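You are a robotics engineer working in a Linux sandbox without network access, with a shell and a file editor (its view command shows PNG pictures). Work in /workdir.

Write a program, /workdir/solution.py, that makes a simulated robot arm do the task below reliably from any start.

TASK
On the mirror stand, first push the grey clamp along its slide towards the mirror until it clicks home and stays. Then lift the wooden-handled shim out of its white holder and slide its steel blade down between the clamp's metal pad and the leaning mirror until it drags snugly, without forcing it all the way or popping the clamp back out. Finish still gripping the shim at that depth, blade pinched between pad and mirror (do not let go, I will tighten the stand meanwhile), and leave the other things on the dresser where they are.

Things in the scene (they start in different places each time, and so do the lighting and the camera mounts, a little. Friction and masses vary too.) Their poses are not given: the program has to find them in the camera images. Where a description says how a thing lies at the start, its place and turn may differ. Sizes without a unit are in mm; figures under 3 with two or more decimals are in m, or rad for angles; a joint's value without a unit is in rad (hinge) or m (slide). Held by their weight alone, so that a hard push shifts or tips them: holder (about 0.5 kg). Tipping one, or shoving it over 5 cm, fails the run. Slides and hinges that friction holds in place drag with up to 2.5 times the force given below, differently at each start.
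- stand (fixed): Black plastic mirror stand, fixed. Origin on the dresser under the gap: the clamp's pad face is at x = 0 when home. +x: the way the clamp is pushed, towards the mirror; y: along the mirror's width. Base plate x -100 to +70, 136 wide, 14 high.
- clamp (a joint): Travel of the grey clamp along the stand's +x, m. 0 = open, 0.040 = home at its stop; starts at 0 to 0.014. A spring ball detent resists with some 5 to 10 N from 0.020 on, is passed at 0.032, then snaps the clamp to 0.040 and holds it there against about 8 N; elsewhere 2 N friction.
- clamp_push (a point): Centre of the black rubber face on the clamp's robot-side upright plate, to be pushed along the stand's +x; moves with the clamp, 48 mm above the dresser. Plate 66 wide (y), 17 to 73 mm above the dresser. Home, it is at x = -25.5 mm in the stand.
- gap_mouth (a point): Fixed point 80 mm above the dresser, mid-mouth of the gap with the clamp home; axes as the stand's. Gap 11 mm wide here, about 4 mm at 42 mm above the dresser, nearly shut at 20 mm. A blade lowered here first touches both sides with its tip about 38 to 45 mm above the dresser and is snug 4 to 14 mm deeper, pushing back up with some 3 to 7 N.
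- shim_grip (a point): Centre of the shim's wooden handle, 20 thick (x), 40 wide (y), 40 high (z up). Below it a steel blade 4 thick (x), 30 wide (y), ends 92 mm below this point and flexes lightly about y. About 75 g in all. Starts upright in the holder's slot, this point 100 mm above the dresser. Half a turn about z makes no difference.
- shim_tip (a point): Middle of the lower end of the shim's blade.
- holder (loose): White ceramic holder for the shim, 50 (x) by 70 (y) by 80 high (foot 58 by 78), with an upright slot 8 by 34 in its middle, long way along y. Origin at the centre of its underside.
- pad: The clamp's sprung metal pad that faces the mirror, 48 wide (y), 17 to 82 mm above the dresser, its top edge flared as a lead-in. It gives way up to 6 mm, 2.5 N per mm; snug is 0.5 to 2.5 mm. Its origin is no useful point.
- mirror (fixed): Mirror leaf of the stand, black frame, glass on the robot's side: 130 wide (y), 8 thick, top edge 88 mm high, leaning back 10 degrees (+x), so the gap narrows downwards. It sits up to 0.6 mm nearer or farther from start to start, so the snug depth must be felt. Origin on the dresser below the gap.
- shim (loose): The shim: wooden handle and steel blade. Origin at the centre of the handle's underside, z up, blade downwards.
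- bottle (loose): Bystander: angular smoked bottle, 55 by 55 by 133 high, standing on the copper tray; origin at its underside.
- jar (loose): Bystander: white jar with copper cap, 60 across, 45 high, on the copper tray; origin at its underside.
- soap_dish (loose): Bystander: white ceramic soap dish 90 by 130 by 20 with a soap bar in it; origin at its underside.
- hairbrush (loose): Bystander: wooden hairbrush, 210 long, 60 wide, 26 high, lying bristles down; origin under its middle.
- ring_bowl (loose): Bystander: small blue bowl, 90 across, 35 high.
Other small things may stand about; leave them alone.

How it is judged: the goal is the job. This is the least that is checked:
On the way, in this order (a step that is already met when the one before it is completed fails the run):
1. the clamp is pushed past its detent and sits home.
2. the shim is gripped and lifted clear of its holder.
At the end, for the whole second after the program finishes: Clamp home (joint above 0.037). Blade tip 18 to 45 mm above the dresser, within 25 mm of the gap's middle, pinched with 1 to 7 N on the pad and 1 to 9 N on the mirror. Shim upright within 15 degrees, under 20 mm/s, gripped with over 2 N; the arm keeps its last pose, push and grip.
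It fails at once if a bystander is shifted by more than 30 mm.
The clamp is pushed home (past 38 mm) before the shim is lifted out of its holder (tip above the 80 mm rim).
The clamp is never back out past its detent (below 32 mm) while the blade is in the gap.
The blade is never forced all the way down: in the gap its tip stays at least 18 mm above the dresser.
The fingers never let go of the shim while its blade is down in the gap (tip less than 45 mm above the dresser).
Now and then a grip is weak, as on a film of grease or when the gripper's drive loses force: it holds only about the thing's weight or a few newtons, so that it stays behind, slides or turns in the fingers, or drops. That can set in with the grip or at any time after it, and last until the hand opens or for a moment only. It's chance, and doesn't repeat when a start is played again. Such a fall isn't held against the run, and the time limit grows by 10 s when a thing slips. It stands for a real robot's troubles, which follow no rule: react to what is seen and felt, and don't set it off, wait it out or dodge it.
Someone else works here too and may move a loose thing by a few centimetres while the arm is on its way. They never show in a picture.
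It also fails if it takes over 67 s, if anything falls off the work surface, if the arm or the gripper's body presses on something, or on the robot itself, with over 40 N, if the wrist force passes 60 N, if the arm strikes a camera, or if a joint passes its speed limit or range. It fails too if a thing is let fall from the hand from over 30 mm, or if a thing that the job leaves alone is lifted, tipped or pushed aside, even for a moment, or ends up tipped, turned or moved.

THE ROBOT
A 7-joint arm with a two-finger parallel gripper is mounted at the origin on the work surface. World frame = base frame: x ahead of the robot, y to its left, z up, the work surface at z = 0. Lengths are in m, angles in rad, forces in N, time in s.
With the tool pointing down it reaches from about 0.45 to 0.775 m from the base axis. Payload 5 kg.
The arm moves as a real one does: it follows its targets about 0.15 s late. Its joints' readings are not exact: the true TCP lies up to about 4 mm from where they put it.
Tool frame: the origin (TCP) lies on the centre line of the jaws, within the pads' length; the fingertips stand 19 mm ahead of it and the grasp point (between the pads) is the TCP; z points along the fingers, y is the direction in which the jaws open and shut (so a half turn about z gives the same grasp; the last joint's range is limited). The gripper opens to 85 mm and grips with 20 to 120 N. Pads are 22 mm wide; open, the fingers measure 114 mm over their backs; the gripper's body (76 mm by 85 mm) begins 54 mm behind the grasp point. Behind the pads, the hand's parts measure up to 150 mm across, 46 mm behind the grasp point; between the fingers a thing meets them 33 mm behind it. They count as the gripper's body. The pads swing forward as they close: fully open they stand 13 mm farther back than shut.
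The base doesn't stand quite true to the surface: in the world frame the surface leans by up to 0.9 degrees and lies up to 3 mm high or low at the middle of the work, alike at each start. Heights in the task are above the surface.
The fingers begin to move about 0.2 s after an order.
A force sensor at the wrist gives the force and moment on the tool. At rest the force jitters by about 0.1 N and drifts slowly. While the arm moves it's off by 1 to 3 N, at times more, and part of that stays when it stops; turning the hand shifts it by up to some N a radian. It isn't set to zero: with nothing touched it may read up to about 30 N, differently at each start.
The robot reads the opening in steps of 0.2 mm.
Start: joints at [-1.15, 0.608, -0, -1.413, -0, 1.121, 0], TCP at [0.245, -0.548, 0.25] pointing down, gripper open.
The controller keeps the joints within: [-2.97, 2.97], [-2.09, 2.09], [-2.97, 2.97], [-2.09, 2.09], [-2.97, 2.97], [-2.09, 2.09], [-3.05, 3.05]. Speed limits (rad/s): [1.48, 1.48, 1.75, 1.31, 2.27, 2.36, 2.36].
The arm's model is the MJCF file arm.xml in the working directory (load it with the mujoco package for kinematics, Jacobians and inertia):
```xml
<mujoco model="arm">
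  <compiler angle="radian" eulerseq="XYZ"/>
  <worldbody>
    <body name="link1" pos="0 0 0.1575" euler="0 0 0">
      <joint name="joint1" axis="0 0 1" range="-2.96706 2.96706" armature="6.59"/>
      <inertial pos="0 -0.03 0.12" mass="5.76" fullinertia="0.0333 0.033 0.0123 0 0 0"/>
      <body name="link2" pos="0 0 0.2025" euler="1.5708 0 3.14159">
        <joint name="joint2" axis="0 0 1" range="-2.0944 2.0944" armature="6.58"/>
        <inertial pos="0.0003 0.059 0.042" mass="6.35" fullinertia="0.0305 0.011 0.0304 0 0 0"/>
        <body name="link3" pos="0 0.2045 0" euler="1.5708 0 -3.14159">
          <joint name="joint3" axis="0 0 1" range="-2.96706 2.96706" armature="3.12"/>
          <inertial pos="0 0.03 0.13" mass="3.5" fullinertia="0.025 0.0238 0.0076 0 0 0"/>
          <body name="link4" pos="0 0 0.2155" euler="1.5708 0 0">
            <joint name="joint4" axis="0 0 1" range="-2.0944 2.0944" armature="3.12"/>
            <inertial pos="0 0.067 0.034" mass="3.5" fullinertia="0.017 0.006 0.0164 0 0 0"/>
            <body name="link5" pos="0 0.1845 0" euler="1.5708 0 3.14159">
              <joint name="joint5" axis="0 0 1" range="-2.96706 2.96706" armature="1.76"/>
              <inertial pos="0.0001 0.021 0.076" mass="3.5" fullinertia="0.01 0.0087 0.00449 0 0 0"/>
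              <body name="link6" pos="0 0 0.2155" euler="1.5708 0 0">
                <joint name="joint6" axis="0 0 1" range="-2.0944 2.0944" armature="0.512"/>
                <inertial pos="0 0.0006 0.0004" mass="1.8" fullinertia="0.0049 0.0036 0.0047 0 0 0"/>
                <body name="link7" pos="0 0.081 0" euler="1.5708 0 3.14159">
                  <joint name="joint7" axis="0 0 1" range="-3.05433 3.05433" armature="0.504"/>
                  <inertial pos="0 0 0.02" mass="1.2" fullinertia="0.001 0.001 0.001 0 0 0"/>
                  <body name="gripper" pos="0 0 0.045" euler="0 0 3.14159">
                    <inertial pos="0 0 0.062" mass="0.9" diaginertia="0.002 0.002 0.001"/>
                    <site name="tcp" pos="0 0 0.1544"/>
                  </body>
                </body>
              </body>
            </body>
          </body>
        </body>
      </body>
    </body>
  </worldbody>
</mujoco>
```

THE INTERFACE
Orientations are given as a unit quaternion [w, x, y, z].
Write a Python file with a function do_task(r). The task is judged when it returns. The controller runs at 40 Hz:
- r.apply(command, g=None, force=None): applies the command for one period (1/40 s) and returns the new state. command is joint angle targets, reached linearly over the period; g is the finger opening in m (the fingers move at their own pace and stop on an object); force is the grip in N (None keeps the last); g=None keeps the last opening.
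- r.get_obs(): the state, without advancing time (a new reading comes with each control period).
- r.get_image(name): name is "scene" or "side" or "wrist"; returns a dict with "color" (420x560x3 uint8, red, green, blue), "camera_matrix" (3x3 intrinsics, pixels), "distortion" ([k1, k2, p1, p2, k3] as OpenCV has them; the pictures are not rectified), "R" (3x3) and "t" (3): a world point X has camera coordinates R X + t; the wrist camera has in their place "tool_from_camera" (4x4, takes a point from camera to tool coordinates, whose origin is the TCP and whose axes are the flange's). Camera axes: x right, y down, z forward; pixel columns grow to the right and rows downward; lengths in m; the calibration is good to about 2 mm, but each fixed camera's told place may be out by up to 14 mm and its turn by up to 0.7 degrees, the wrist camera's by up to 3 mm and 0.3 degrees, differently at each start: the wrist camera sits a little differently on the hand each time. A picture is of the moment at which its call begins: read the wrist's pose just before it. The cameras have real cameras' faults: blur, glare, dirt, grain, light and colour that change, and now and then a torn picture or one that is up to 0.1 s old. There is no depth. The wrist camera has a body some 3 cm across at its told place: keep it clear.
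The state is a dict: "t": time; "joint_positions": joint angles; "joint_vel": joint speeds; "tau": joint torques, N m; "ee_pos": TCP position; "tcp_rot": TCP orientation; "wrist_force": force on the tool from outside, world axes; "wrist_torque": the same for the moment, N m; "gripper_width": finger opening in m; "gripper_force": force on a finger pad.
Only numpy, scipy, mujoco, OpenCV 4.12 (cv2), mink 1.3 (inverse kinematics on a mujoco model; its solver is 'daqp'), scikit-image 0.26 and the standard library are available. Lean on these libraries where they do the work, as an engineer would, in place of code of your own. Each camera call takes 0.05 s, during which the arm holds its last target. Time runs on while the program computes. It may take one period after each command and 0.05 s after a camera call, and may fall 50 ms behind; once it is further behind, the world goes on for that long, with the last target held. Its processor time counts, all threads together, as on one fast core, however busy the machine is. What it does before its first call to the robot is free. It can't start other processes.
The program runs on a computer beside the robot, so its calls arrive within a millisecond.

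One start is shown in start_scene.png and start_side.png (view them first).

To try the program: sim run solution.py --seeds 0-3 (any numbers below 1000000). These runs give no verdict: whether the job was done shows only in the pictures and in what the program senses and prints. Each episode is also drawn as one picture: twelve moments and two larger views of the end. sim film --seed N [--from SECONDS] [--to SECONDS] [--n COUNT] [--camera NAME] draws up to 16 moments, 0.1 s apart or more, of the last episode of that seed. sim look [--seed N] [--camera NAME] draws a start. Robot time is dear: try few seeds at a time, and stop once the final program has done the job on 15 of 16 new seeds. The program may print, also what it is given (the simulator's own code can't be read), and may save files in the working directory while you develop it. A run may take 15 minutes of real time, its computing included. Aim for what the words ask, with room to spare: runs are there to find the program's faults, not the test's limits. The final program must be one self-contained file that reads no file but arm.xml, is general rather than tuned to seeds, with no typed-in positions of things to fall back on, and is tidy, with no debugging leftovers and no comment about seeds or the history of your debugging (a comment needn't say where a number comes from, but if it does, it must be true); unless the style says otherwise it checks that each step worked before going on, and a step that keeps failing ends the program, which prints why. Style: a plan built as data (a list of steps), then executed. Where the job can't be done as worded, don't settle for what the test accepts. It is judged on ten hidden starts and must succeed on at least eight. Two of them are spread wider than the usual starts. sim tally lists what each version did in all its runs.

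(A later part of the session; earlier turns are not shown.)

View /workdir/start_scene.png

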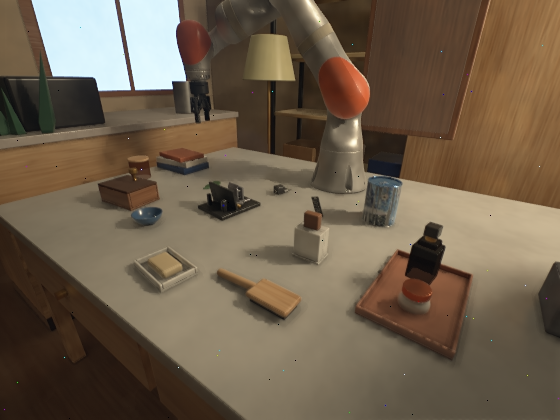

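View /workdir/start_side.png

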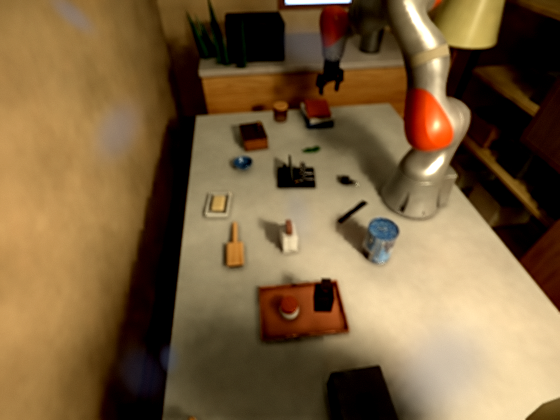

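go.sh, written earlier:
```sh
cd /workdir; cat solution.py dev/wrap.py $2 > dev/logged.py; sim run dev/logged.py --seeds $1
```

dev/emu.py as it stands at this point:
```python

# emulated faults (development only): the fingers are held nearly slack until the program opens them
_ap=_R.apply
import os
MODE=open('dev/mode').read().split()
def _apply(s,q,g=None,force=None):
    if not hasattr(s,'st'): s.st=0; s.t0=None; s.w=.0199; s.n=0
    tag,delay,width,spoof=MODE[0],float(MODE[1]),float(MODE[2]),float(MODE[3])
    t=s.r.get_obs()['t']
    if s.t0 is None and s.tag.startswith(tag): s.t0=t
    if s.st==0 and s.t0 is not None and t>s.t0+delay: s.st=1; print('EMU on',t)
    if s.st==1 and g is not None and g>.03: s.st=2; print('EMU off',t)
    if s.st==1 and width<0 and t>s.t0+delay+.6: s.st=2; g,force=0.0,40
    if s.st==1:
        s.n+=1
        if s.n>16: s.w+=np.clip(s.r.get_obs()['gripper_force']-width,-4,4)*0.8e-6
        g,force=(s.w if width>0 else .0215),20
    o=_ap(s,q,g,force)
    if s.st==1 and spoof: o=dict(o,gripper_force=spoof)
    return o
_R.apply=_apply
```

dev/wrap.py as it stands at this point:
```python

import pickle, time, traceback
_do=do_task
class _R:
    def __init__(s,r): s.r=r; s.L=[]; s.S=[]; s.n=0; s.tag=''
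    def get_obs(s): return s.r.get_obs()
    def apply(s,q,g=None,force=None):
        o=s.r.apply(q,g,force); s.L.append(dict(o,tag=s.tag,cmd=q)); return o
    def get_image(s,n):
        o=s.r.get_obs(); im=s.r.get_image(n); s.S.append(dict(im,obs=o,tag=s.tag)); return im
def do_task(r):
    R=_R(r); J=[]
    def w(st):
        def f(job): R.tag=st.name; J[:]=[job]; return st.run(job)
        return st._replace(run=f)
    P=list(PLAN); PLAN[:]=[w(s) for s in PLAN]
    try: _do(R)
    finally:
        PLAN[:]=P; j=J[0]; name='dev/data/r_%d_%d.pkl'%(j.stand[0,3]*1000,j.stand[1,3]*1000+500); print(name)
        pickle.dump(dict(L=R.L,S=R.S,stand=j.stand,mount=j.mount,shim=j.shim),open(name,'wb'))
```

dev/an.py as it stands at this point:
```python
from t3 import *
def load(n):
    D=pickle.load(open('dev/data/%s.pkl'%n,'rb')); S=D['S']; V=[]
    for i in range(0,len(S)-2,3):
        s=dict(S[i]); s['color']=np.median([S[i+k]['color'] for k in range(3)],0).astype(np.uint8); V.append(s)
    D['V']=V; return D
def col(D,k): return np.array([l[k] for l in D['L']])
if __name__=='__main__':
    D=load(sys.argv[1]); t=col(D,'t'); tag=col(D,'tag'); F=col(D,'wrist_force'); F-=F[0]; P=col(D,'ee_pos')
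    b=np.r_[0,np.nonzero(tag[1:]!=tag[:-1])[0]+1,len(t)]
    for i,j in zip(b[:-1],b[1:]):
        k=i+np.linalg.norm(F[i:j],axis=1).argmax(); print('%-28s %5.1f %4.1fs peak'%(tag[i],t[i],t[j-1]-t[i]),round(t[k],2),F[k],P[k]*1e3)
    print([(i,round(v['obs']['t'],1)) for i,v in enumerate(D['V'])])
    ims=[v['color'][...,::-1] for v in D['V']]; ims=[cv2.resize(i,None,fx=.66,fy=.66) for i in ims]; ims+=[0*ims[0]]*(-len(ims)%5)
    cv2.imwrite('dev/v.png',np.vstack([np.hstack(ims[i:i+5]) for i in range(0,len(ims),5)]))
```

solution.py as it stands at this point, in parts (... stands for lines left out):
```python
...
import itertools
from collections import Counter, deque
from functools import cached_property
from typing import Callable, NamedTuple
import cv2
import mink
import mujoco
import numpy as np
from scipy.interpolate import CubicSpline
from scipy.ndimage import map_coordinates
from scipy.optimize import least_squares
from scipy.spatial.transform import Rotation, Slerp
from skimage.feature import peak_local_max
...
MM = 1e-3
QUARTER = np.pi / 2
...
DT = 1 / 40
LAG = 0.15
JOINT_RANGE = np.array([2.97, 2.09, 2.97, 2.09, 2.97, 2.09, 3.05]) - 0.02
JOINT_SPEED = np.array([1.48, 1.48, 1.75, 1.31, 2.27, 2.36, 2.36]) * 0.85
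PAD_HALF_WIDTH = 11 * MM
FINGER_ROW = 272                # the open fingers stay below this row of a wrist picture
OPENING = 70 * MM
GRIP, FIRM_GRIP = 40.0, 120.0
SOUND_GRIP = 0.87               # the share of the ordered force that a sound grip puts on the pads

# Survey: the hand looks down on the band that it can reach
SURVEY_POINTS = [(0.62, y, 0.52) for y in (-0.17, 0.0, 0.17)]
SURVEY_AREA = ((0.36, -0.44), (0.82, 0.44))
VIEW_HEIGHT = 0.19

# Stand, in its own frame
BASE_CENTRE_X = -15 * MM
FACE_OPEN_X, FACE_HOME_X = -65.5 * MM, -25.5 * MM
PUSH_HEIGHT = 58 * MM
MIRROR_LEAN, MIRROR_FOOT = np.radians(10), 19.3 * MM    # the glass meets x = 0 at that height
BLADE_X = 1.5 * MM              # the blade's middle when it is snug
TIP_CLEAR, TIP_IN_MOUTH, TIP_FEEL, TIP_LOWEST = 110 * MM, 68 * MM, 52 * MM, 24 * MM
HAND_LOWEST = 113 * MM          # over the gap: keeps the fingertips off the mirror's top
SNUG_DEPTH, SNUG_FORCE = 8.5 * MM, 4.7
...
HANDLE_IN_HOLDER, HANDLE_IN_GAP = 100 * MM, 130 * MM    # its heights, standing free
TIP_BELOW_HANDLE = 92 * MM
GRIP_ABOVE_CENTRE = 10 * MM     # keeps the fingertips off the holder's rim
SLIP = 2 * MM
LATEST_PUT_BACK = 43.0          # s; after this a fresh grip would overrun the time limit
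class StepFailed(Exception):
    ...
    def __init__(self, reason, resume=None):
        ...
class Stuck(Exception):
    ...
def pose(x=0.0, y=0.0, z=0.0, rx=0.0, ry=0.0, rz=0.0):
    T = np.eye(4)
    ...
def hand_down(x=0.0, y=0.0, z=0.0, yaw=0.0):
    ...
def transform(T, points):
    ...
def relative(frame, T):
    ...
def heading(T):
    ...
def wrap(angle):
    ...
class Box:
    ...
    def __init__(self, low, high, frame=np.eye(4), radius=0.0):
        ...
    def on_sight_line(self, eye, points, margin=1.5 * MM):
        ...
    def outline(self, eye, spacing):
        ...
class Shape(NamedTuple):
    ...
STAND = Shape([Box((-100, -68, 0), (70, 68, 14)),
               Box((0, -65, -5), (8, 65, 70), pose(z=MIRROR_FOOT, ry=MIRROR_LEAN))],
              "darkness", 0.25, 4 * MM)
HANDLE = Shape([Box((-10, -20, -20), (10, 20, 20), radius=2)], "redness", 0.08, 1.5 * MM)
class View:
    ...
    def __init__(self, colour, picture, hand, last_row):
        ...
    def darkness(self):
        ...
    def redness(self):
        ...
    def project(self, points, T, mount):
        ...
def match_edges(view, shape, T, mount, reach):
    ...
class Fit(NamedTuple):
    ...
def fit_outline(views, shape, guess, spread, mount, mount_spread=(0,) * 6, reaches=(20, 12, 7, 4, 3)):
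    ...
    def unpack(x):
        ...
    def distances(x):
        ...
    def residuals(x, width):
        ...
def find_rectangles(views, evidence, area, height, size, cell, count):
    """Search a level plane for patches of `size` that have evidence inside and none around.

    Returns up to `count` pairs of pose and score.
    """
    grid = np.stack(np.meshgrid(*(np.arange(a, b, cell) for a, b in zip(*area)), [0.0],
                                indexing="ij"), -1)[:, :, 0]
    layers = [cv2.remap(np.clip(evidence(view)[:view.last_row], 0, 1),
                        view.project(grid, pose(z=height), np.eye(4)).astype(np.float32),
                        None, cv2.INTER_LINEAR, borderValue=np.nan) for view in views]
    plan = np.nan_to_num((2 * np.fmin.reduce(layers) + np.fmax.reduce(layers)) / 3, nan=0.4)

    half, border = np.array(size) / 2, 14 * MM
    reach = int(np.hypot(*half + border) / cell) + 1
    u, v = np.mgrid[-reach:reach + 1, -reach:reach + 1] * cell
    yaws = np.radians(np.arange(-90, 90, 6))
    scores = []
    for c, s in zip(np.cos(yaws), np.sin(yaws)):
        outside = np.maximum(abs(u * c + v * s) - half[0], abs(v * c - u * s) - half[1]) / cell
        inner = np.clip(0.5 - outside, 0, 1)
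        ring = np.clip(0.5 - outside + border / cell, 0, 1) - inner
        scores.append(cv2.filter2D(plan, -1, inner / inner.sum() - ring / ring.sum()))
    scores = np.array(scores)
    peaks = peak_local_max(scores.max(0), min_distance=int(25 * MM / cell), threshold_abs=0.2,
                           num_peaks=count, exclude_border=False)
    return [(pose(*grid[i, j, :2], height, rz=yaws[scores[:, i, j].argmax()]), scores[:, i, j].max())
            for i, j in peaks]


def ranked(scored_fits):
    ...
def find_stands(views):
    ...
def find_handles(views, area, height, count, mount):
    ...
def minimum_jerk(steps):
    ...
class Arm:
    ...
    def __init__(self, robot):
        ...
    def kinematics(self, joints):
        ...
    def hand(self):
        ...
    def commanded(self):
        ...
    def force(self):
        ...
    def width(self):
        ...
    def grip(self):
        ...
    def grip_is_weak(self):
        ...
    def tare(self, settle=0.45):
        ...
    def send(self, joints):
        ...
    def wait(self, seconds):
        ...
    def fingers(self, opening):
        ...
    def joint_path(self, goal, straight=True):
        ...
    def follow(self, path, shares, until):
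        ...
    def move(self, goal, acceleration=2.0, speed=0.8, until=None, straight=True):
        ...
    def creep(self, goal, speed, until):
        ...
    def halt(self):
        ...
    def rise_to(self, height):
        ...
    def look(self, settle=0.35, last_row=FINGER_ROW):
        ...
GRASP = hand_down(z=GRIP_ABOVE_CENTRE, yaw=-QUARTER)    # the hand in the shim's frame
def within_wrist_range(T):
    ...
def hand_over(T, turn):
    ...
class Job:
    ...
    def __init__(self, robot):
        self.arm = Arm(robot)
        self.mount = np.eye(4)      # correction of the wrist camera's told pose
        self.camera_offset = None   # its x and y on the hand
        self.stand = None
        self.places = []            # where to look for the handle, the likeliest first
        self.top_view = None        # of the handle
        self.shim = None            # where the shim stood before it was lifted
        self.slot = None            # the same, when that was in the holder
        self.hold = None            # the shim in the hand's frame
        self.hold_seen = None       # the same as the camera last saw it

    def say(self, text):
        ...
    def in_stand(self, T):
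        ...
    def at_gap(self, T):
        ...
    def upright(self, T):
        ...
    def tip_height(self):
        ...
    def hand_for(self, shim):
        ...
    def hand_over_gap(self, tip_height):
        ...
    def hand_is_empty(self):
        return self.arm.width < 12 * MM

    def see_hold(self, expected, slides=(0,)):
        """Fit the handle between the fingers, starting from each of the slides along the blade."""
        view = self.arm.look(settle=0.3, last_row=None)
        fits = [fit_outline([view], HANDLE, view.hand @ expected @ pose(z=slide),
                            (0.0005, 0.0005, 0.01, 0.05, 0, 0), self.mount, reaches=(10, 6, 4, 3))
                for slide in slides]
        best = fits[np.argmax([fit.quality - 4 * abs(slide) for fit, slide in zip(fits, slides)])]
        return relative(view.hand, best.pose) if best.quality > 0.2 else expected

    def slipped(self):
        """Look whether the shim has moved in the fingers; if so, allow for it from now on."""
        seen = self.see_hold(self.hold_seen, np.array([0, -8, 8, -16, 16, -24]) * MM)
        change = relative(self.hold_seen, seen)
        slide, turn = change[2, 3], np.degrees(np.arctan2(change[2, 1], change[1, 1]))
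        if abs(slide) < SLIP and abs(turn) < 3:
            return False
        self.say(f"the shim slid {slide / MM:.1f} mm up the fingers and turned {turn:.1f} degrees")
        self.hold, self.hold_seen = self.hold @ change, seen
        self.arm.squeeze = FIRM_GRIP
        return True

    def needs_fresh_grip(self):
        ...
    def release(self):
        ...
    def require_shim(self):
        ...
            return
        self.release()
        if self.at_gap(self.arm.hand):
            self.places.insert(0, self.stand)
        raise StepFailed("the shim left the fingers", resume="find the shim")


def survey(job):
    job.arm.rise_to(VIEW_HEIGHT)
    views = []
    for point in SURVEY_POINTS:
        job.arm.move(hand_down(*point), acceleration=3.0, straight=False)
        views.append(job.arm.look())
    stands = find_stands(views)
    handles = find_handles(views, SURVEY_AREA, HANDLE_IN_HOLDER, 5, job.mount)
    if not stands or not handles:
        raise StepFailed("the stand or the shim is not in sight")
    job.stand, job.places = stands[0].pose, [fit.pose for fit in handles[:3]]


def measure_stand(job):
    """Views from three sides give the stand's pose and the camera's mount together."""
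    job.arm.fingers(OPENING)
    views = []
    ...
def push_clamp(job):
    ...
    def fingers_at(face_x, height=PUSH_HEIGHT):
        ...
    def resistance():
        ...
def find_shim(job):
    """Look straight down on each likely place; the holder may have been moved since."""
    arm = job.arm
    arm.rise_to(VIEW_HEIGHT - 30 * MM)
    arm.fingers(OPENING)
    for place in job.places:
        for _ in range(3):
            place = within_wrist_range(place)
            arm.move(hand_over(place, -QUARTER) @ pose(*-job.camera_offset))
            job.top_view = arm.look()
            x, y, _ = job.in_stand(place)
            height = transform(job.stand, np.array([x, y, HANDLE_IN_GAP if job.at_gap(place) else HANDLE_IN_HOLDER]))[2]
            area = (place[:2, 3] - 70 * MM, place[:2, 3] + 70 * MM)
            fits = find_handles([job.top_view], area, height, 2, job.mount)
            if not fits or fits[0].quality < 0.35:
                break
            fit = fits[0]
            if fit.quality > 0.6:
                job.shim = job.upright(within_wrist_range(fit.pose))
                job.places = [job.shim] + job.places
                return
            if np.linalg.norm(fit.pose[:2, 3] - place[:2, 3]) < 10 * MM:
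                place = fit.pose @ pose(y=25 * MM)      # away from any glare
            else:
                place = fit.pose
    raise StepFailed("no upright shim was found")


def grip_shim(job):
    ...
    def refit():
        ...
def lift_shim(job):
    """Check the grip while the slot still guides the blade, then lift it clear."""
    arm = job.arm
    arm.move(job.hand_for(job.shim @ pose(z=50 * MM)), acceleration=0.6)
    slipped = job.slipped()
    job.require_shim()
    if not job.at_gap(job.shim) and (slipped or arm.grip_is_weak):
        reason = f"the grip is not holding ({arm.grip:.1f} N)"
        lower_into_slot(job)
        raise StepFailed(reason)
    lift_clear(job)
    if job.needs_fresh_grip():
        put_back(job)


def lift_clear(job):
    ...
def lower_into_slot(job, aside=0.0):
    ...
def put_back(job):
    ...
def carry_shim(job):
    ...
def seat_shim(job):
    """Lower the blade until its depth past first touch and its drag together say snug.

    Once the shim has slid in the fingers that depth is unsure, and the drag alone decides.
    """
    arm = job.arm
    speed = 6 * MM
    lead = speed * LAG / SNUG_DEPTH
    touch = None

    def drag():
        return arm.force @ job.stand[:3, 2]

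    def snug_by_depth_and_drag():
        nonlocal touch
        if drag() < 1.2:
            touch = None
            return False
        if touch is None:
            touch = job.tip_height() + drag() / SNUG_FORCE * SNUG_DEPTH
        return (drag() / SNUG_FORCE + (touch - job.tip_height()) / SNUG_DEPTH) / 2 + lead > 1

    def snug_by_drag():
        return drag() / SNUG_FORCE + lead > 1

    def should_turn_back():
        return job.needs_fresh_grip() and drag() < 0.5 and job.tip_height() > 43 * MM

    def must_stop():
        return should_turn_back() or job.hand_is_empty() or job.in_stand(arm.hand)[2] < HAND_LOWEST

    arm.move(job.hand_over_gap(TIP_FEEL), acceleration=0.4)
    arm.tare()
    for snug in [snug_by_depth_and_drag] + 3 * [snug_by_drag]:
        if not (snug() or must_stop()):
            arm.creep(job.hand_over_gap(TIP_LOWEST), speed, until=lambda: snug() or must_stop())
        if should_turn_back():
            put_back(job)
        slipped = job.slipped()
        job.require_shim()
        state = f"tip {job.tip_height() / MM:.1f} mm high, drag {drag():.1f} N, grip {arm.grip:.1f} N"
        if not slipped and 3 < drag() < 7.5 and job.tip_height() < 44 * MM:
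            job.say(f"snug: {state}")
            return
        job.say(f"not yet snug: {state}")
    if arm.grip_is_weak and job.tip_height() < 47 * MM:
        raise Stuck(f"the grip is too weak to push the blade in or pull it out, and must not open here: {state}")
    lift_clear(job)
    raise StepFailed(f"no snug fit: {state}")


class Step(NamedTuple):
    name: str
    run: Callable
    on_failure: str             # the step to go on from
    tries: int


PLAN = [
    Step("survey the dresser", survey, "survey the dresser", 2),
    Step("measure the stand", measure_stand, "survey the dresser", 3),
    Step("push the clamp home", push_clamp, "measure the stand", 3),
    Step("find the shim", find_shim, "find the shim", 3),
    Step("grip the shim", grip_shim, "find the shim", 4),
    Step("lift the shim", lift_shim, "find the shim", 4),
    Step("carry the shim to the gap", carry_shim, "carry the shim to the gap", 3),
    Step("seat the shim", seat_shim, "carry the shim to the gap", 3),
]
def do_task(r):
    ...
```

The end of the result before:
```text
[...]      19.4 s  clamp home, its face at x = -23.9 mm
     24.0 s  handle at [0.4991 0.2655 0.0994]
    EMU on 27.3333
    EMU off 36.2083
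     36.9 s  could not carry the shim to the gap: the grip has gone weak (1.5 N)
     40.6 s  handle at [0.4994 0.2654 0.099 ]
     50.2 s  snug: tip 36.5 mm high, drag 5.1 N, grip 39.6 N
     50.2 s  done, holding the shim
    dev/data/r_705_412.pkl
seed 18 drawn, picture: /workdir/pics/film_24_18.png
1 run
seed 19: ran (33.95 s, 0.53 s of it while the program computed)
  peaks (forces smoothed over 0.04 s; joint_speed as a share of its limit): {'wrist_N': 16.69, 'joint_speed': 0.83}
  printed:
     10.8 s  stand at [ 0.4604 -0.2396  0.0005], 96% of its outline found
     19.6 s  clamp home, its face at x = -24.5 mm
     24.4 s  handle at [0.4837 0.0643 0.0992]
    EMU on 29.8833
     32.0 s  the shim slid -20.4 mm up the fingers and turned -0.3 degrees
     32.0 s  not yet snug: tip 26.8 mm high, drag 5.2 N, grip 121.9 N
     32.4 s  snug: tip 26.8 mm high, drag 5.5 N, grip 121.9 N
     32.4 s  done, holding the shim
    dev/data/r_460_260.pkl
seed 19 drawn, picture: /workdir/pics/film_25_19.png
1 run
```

```bash
cd /workdir; python - <<'EOF'
s=open('solution.py').read()
def rep(a,b):
    global s
    assert a in s,a
    s=s.replace(a,b)
rep('''    arm.move(job.hand_over_gap(TIP_FEEL), acceleration=0.4)
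    arm.tare()
''','''    arm.tare(settle=0.15)
    arm.creep(job.hand_over_gap(TIP_FEEL), 20 * MM, until=lambda: drag() > 2.5 or must_stop())
    arm.wait(0.4)
    if abs(drag()) < 0.6:           # still free, so this is what the move left in the sensor
        arm.tare(settle=0.05)
''')
rep('''        if not slipped and 3 < drag() < 7.5 and job.tip_height() < 44 * MM:''','''        deep_enough = not slipped or (touch is not None and touch - job.tip_height() > 6 * MM)
        if deep_enough and 3 < drag() < 7.5 and job.tip_height() < 44 * MM:''')
open('solution.py','w').write(s)
EOF
echo lift 0.0 0.05 39 > dev/mode; sed -i 's/s.w=.0199;/s.w=.0199 if float(MODE[2])>.1 else .0202;/' dev/emu.py; sh dev/go.sh 20 dev/emu.py;  echo seat 1.6 1.2 27 > dev/mode; sh dev/go.sh 21 dev/emu.py; python - <<'EOF'
s=open('/workdir/dev/emu.py').read()
s=s.replace("t>s.t0+delay: s.st=1","(t>s.t0+delay if delay>=0 else (np.linalg.norm(s.r.get_obs()['ee_pos'][2])<-delay and t>s.t0+.8)): s.t0=t-delay; s.st=1")
open('/workdir/dev/emu.py','w').write(s)
EOF
echo carry -0.205 -1 0 > dev/mode; sh dev/go.sh 22 dev/emu.py
```

```text
seed 20: stopped at 58.79 s: the program stopped with an error, or used up its computing time (58.79 s, 0.49 s of it while the program computed)
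  peaks (forces smoothed over 0.04 s; joint_speed as a share of its limit): {'wrist_N': 17.4, 'joint_speed': 0.84}
  printed:
    Traceback (most recent call last):
      File "/workdir/dev/logged.py", line 852, in do_task
        pickle.dump(dict(L=R.L,S=R.S,stand=j.stand,mount=j.mount,shim=j.shim),open(name,'wb'))
        ~~~~~~~~~~~^^^^^^^^^^^^^^^^^^^^^^^^^^^^^^^^^^^^^^^^^^^^^^^^^^^^^^^^^^^^^^^^^^^^^^^^^^^
    OSError: [Errno 27] File too large
     11.1 s  stand at [ 5.697e-01 -2.013e-01  5.000e-04], 94% of its outline found
     19.9 s  clamp home, its face at x = -24.2 mm
     32.3 s  could not find the shim: no upright shim was found
     45.5 s  could not find the shim: no upright shim was found
     58.6 s  could not find the shim: no upright shim was found
     58.6 s  giving up after 3 tries
    dev/data/r_569_298.pkl
seed 20 drawn, picture: /workdir/pics/film_26_20.png
1 run
seed 21: ran (52.75 s, 0.8 s of it while the program computed)
  peaks (forces smoothed over 0.04 s; joint_speed as a share of its limit): {'wrist_N': 17.57, 'joint_speed': 0.83}
  printed:
     10.3 s  stand at [ 0.68    0.1682 -0.003 ], 92% of its outline found
     19.0 s  clamp home, its face at x = -24.3 mm
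     23.2 s  handle at [ 0.535  -0.0184  0.0997]
    EMU on 30.175
    EMU off 36.525
     37.2 s  could not seat the shim: the grip has gone weak (27.0 N)
     41.0 s  handle at [ 0.5355 -0.0186  0.0996]
     51.2 s  snug: tip 33.1 mm high, drag 5.2 N, grip 39.6 N
     51.2 s  done, holding the shim
    dev/data/r_679_668.pkl
seed 21 drawn, picture: /workdir/pics/film_27_21.png
1 run
seed 22: ran (45.18 s, 0.75 s of it while the program computed)
  peaks (forces smoothed over 0.04 s; joint_speed as a share of its limit): {'wrist_N': 18.18, 'joint_speed': 0.83}
  printed:
     11.1 s  stand at [ 0.5886 -0.1251 -0.0022], 94% of its outline found
     20.0 s  clamp home, its face at x = -24.2 mm
     24.6 s  handle at [0.6694 0.1133 0.0972]
    EMU on 29.1583
     31.4 s  could not carry the shim to the gap: the shim left the fingers
     35.2 s  handle at [ 0.6047 -0.1233  0.1238]
     43.6 s  snug: tip 36.5 mm high, drag 5.0 N, grip 41.0 N
     43.6 s  done, holding the shim
    dev/data/r_588_374.pkl
seed 22 drawn, picture: /workdir/pics/film_28_22.png
1 run
```

```bash
cd /workdir; ls -la dev/data/r_569_298.pkl; sim film --seed 20 --from 20.5 --to 32 --n 12 --camera wrist
```

View /workdir/pics/film_26_20.png

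```text
-rw-r--r-- 1 agent agent 67108864 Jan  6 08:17 dev/data/r_569_298.pkl
picture: /workdir/pics/part_2_20.png
```

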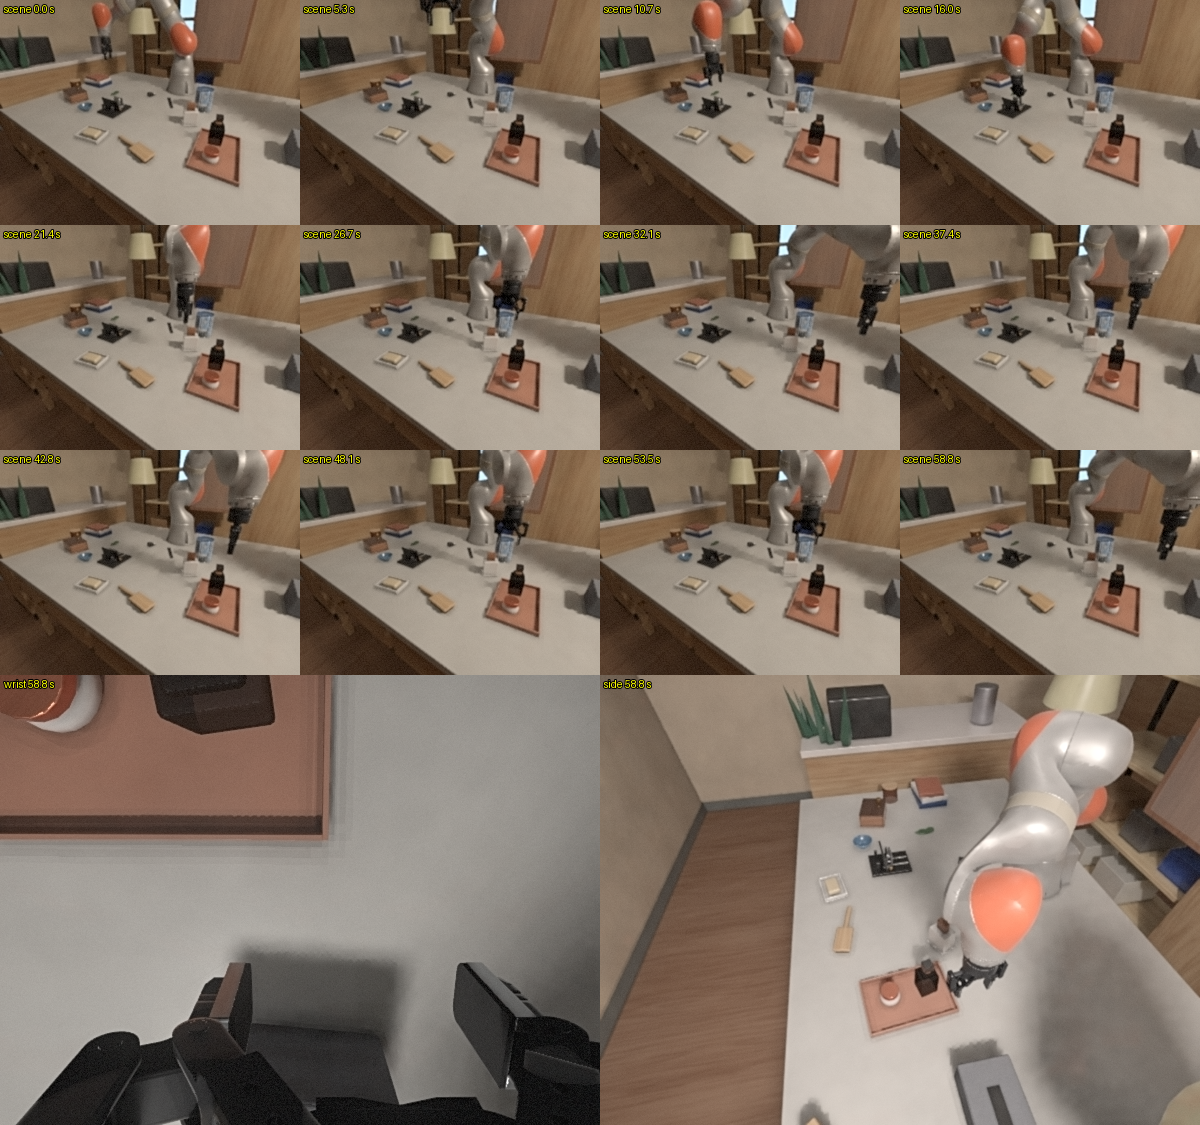

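```bash
cd /workdir; cat > dev/t9.py <<'EOF'
from an import *
u=pickle._Unpickler(open('dev/data/r_569_298.pkl','rb'))
try: u.load()
except Exception as e: print(repr(e))
S=[o for o in u.memo.values() if isinstance(o,dict) and 'color' in o and 'obs' in o and 'tag' in o][:36]; L=[o for o in u.memo.values() if isinstance(o,dict) and 'cmd' in o]
pickle.dump(dict(S=S,L=L),open('dev/data/s20.pkl','wb'))
EOF
python dev/t9.py; rm dev/data/r_569_298.pkl; python dev/an.py s20
```

View /workdir/dev/v.png

```text
EOFError()
survey the dresser             0.0  3.9s peak 1.08 [5.15 3.06 4.14] [ 585.26 -285.96  462.51]
measure the stand              4.6  6.5s peak 5.77 [ 0.89 -1.05  5.03] [655.47 -55.9  342.72]
push the clamp home           11.3  8.7s peak 16.89 [-16.81  -3.19  10.09] [ 520.17 -202.15   58.5 ]
find the shim                 20.0 38.7s peak 20.89 [-5.01 -4.88 -1.12] [513.   -40.44 167.88]
[(0, 1.8), (1, 2.8), (2, 3.9), (3, 7.0), (4, 9.0), (5, 11.1), (6, 22.5), (7, 23.3), (8, 24.1), (9, 25.0), (10, 27.2), (11, 29.3)]
```

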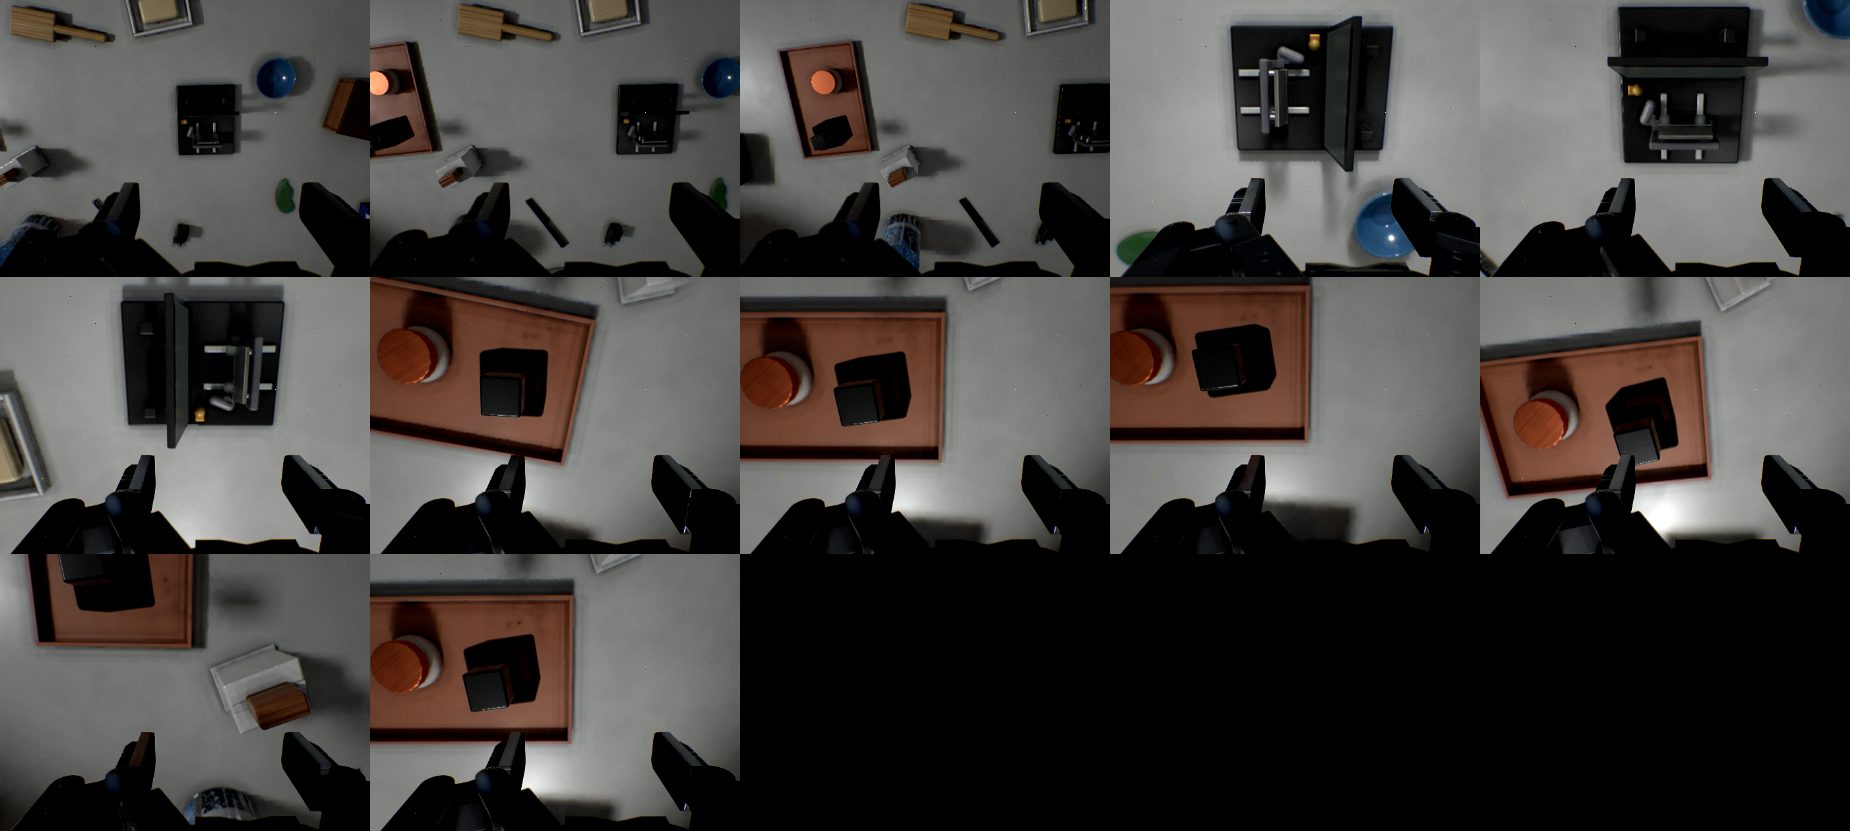

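```bash
cd /workdir; python - <<'EOF'
s=open('solution.py').read()
def rep(a,b):
    global s
    assert a in s,a
    s=s.replace(a,b)
rep("SURVEY_POINTS = [(0.62, y, 0.52) for y in (-0.17, 0.0, 0.17)]","SURVEY_POINTS = [(0.50, -0.16, 0.52), (0.62, -0.12, 0.52), (0.62, 0.12, 0.52), (0.50, 0.16, 0.52)]")
rep("((0.36, -0.44), (0.82, 0.44))","((0.32, -0.46), (0.82, 0.46))")
rep("inner / inner.sum() - ring / ring.sum()","inner / inner.sum() - 1.5 * ring / ring.sum()")
rep('''def survey(job):
    job.arm.rise_to(VIEW_HEIGHT)
    views = []
    for point in SURVEY_POINTS:
        job.arm.move(hand_down(*point), acceleration=3.0, straight=False)
        views.append(job.arm.look())
    stands = find_stands(views)
    handles = find_handles(views, SURVEY_AREA, HANDLE_IN_HOLDER, 5, job.mount)
    if not stands or not handles:
        raise StepFailed("the stand or the shim is not in sight")
    job.stand, job.places = stands[0].pose, [fit.pose for fit in handles[:3]]
''','''def look_around(job):
    """Take the survey's views and note the likely places of the handle."""
    job.arm.rise_to(VIEW_HEIGHT)
    views = []
    for point in SURVEY_POINTS:
        job.arm.move(hand_down(*point), acceleration=3.0, straight=False)
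        views.append(job.arm.look())
    handles = find_handles(views, SURVEY_AREA, HANDLE_IN_HOLDER, 4, job.mount)
    job.places = [fit.pose for fit in handles[:2]]
    return views


def survey(job):
    stands = find_stands(look_around(job))
    if not stands:
        raise StepFailed("the stand is not in sight")
    job.stand = stands[0].pose
''')
rep('''    for place in job.places:
''','''    if not job.places:
        look_around(job)
    for place in job.places:
''')
rep('''    raise StepFailed("no upright shim was found")''','''    job.places = []
    raise StepFailed("no upright shim was found")''')
rep('Step("find the shim", find_shim, "find the shim", 3)','Step("find the shim", find_shim, "find the shim", 2)')
open('solution.py','w').write(s)
s=open('dev/wrap.py').read()
s=s.replace("pickle.dump(dict(L=R.L,S=R.S,","V=[dict(R.S[i],color=np.median([R.S[i+k]['color'] for k in range(3)],0).astype(np.uint8)) for i in range(0,len(R.S)-2,3)][:70]\n        pickle.dump(dict(L=R.L,V=V,")
s=s.replace("np.median([R.S[i+k]['color'] for k in range(3)],0).astype(np.uint8)","_med(*[R.S[i+k]['color'] for k in range(3)])").replace("_do=do_task","_do=do_task\n_med=lambda a,b,c:np.maximum(np.minimum(a,b),np.minimum(np.maximum(a,b),c))")
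open('dev/wrap.py','w').write(s)
s=open('dev/an.py').read()
s=s.replace("'rb')); S=D['S']; V=[]","'rb'))\n    if 'V' in D: return D\n    S=D['S']; V=[]")
open('dev/an.py','w').write(s)
EOF
cat > dev/t10.py <<'EOF'
from an import *
import solution,os
_r=solution.ranked
def rk(x):
    x=list(x); print(' '.join('%.2f/%.2f'%(a.quality,b) for a,b in x),end='  |  '); return _r(x)
solution.ranked=rk
for f in sorted(glob.glob('dev/data/r_*'),key=os.path.getmtime):
    D=load(os.path.basename(f)[:-4]); V=D['V']; sv=[mk(v) for v in V if v['tag'].startswith('survey')]
    st=find_stands(sv); h=find_handles(sv,SURVEY_AREA,.1,4,np.eye(4))
    e=lambda a,b:round(np.linalg.norm(a[:2,3]-b[:2,3])*1e3)
    for v in [v for v in V if v['tag'].startswith('find')][:2]:
        v=mk(v); c=v.camera[:2,3]; find_handles([v],(c-.07,c+.07),.1,2,D['mount'])
    print(f[9:],e(st[0].pose,D['stand']),D['shim'] is not None and e(h[0].pose,D['shim']))
EOF
python dev/t10.py
```

```text
0.97/0.69 0.21/0.69 0.15/0.28 0.14/0.28  |  0.85/0.75 0.51/0.33 0.49/0.27 0.36/0.23  |  0.96/0.81  |  0.99/0.89  |  r_638_390.pkl 3 6
0.72/0.63 0.25/0.63 0.23/0.29 0.10/0.29  |  0.82/0.71 0.40/0.32 0.18/0.30 0.44/0.22  |  1.00/0.84  |  r_619_620.pkl 3 4
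0.97/0.54 0.64/0.54 0.20/0.35 0.44/0.35  |  0.99/0.74 0.29/0.38 0.49/0.33 0.51/0.31  |  1.00/0.83  |  r_469_612.pkl 2 1
0.98/0.62 0.58/0.62 0.25/0.33 0.21/0.33  |  0.97/0.72 0.40/0.45 0.34/0.44 0.41/0.37  |  1.00/0.83  |  1.00/0.84  |  r_567_234.pkl 4 3
0.96/0.70 0.49/0.70 0.08/0.31 0.11/0.31  |  0.98/0.77 0.37/0.42 0.51/0.27 0.64/0.27  |  1.00/0.88  |  r_546_717.pkl 5 4
0.92/0.51 0.13/0.51 0.25/0.51 0.22/0.51  |  0.93/0.70 0.48/0.32 0.37/0.31 0.53/0.26  |  1.00/0.84 0.42/0.38  |  r_653_341.pkl 3 2
1.00/0.63 0.57/0.63 0.23/0.37 0.19/0.37  |  0.79/0.76 0.40/0.54 0.51/0.32 0.45/0.24  |  1.00/0.85  |  r_524_256.pkl 4 2
0.84/0.56 0.23/0.56 0.14/0.35 0.09/0.35 0.14/0.35  |  0.92/0.78 0.25/0.51 0.37/0.46 0.31/0.39  |  1.00/0.87  |  r_630_662.pkl 1 1
0.53/0.49 0.99/0.49 0.12/0.35 0.15/0.35  |  0.92/0.68 0.25/0.55 0.39/0.41 0.44/0.35  |  1.00/0.87  |  r_505_257.pkl 1 4
0.93/0.59 0.32/0.59 0.23/0.44 0.26/0.44  |  0.94/0.71 0.39/0.46 0.47/0.39 0.39/0.37  |  1.00/0.86  |  r_536_349.pkl 1 2
0.98/0.57 0.46/0.57 0.39/0.50 0.24/0.50  |  0.94/0.70 0.37/0.47 0.40/0.35 0.37/0.34  |  1.00/0.84 0.51/0.62  |  1.00/0.85 0.51/0.60  |  r_705_412.pkl 1 4
0.30/0.54 0.95/0.54 0.30/0.51 0.22/0.51  |  1.00/0.70 0.28/0.49 0.19/0.44 0.39/0.37  |  1.00/0.84  |  r_460_260.pkl 3 1
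0.32/0.55 0.75/0.55 0.10/0.33 0.37/0.33  |  0.85/0.73 0.43/0.48 0.75/0.44 0.41/0.38  |  1.00/0.89  |  1.00/0.85  |  r_679_668.pkl 2 1
0.92/0.61 0.46/0.61 0.29/0.32 0.60/0.32  |  0.75/0.67 0.32/0.38 0.43/0.33 0.18/0.28  |  1.00/0.84 0.29/0.33  |  0.76/0.74  |  r_588_374.pkl 2 245
```

```bash
cd /workdir; sed -i 's/if fit.quality > 0.6:/if fit.quality > 0.65:/' solution.py; echo lift 0.0 0.05 39 > dev/mode; sh dev/go.sh 20 dev/emu.py;  echo seat 2.75 1.2 27 > dev/mode; sed -i 's/s.w=.0199 if/s.w=.01996 if/; s/s.n>16/s.n>12/' dev/emu.py; sh dev/go.sh 23 dev/emu.py
```

```text
seed 20: ran (63.12 s, 0.77 s of it while the program computed)
  peaks (forces smoothed over 0.04 s; joint_speed as a share of its limit): {'wrist_N': 18.22, 'joint_speed': 0.83}
  printed:
     12.7 s  stand at [ 5.697e-01 -2.013e-01  2.000e-04], 95% of its outline found
     21.6 s  clamp home, its face at x = -24.2 mm
     26.4 s  handle at [0.4494 0.2497 0.0988]
    EMU on 27.5833
     38.6 s  not yet snug: tip 24.0 mm high, drag 0.1 N, grip 39.0 N
     39.0 s  not yet snug: tip 24.0 mm high, drag 0.0 N, grip 39.0 N
     39.5 s  not yet snug: tip 24.0 mm high, drag 0.0 N, grip 39.0 N
     40.0 s  not yet snug: tip 24.0 mm high, drag 0.1 N, grip 39.0 N
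     41.1 s  could not seat the shim: no snug fit: tip 24.0 mm high, drag 0.1 N, grip 39.0 N
     48.9 s  not yet snug: tip 24.0 mm high, drag -0.1 N, grip 39.0 N
     49.3 s  not yet snug: tip 24.0 mm high, drag -0.0 N, grip 39.0 N
     49.8 s  not yet snug: tip 24.0 mm high, drag -0.0 N, grip 39.0 N
     50.3 s  not yet snug: tip 24.0 mm high, drag -0.0 N, grip 39.0 N
     51.5 s  could not seat the shim: no snug fit: tip 24.0 mm high, drag -0.0 N, grip 39.0 N
     59.3 s  not yet snug: tip 24.0 mm high, drag 0.1 N, grip 39.0 N
     59.7 s  not yet snug: tip 24.0 mm high, drag 0.0 N, grip 39.0 N
     60.2 s  not yet snug: tip 24.0 mm high, drag 0.1 N, grip 39.0 N
     60.7 s  not yet snug: tip 24.0 mm high, drag -0.0 N, grip 39.0 N
     61.8 s  could not seat the shim: no snug fit: tip 24.0 mm high, drag -0.0 N, grip 39.0 N
     61.8 s  giving up after 3 tries
    dev/data/r_569_298.pkl
seed 20 drawn, picture: /workdir/pics/film_29_20.png
1 run
seed 23: ran (55.29 s, 0.82 s of it while the program computed)
  peaks (forces smoothed over 0.04 s; joint_speed as a share of its limit): {'wrist_N': 15.48, 'joint_speed': 0.83}
  printed:
     11.9 s  stand at [0.5206 0.1283 0.0006], 84% of its outline found
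     20.6 s  clamp home, its face at x = -24.3 mm
     24.6 s  handle at [ 0.5004 -0.1037  0.1027]
    EMU on 32.7417
    EMU off 39.1167
     39.8 s  could not seat the shim: the grip has gone weak (27.0 N)
     43.5 s  handle at [ 0.5009 -0.1038  0.1025]
     53.7 s  snug: tip 33.3 mm high, drag 4.7 N, grip 39.5 N
     53.7 s  done, holding the shim
    dev/data/r_520_628.pkl
seed 23 drawn, picture: /workdir/pics/film_30_23.png
1 run
```

```bash
cd /workdir; python - <<'EOF'
s=open('solution.py').read()
def rep(a,b):
    global s
    assert a in s,a
    s=s.replace(a,b)
rep("return relative(view.hand, best.pose) if best.quality > 0.2 else expected","self.handle_in_sight = best.quality > 0.2\n        return relative(view.hand, best.pose) if self.handle_in_sight else expected")
rep('''        seen = self.see_hold(self.hold_seen, np.array([0, -8, 8, -16, 16, -24]) * MM)
''','''        was_in_sight = self.handle_in_sight
        seen = self.see_hold(self.hold_seen, np.array([0, -8, 8, -16, 16, -24]) * MM)
        if was_in_sight and not self.handle_in_sight:
            self.say("the handle is no longer seen between the fingers")
            return True
''')
rep("        return self.arm.width < 12 * MM","        return self.arm.width < 12 * MM or (self.arm.grip < 0.5 and not self.handle_in_sight)")
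rep("as the camera last saw it\n","as the camera last saw it\n        self.handle_in_sight = False\n")
rep("job.shim @ pose(z=50 * MM)), acceleration=0.6","job.shim @ pose(z=22 * MM)), acceleration=0.6")
rep('''"""Check the grip while the slot still guides the blade, then lift it clear."""''','''"""Check the grip after a short lift, while the slot still guides the blade; then lift it clear."""''')
open('solution.py','w').write(s)
EOF
echo lift 0.0 0.05 39 > dev/mode; sh dev/go.sh 24 dev/emu.py;  echo seat -0.1425 1.2 27 > dev/mode; sh dev/go.sh 23 dev/emu.py
```

```text
seed 24: ran (45.66 s, 0.78 s of it while the program computed)
  peaks (forces smoothed over 0.04 s; joint_speed as a share of its limit): {'wrist_N': 18.64, 'joint_speed': 0.84}
  printed:
     12.6 s  stand at [ 0.515  -0.1025 -0.0027], 93% of its outline found
     21.5 s  clamp home, its face at x = -24.5 mm
     26.9 s  handle at [0.497  0.2272 0.0977]
    EMU on 28.0417
     28.8 s  the shim slid -21.3 mm up the fingers and turned -0.8 degrees
    EMU off 29.2417
     29.9 s  could not lift the shim: the grip is not holding (39.0 N)
     33.6 s  handle at [0.497  0.2269 0.0978]
     38.9 s  the shim slid -4.7 mm up the fingers and turned 1.1 degrees
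     44.1 s  snug: tip 32.5 mm high, drag 4.3 N, grip 118.5 N
     44.1 s  done, holding the shim
    dev/data/r_515_397.pkl
seed 24 drawn, picture: /workdir/pics/film_31_24.png
1 run
seed 23: ran (41.65 s, 0.82 s of it while the program computed)
  peaks (forces smoothed over 0.04 s; joint_speed as a share of its limit): {'wrist_N': 15.61, 'joint_speed': 0.83}
  printed:
     11.9 s  stand at [0.5206 0.1284 0.0006], 84% of its outline found
     20.6 s  clamp home, its face at x = -24.3 mm
     24.6 s  handle at [ 0.5004 -0.1037  0.1027]
    EMU on 33.5333
     35.1 s  the shim slid 4.1 mm up the fingers and turned 0.0 degrees
     35.1 s  not yet snug: tip 35.3 mm high, drag 2.6 N, grip 27.0 N
     37.5 s  the shim slid 11.7 mm up the fingers and turned -0.9 degrees
     37.5 s  not yet snug: tip 35.8 mm high, drag 2.4 N, grip 27.0 N
     39.7 s  the shim slid 9.7 mm up the fingers and turned -0.2 degrees
     39.7 s  not yet snug: tip 35.6 mm high, drag 2.5 N, grip 27.0 N
     40.1 s  not yet snug: tip 35.6 mm high, drag 2.6 N, grip 27.0 N
     40.1 s  could not seat the shim, stopping: the grip is too weak to push the blade in or pull it out, and must not open here: tip 35.6 mm high, drag 2.6 N, grip 27.0 N
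    dev/data/r_520_628.pkl
seed 23 drawn, picture: /workdir/pics/film_32_23.png
1 run
```

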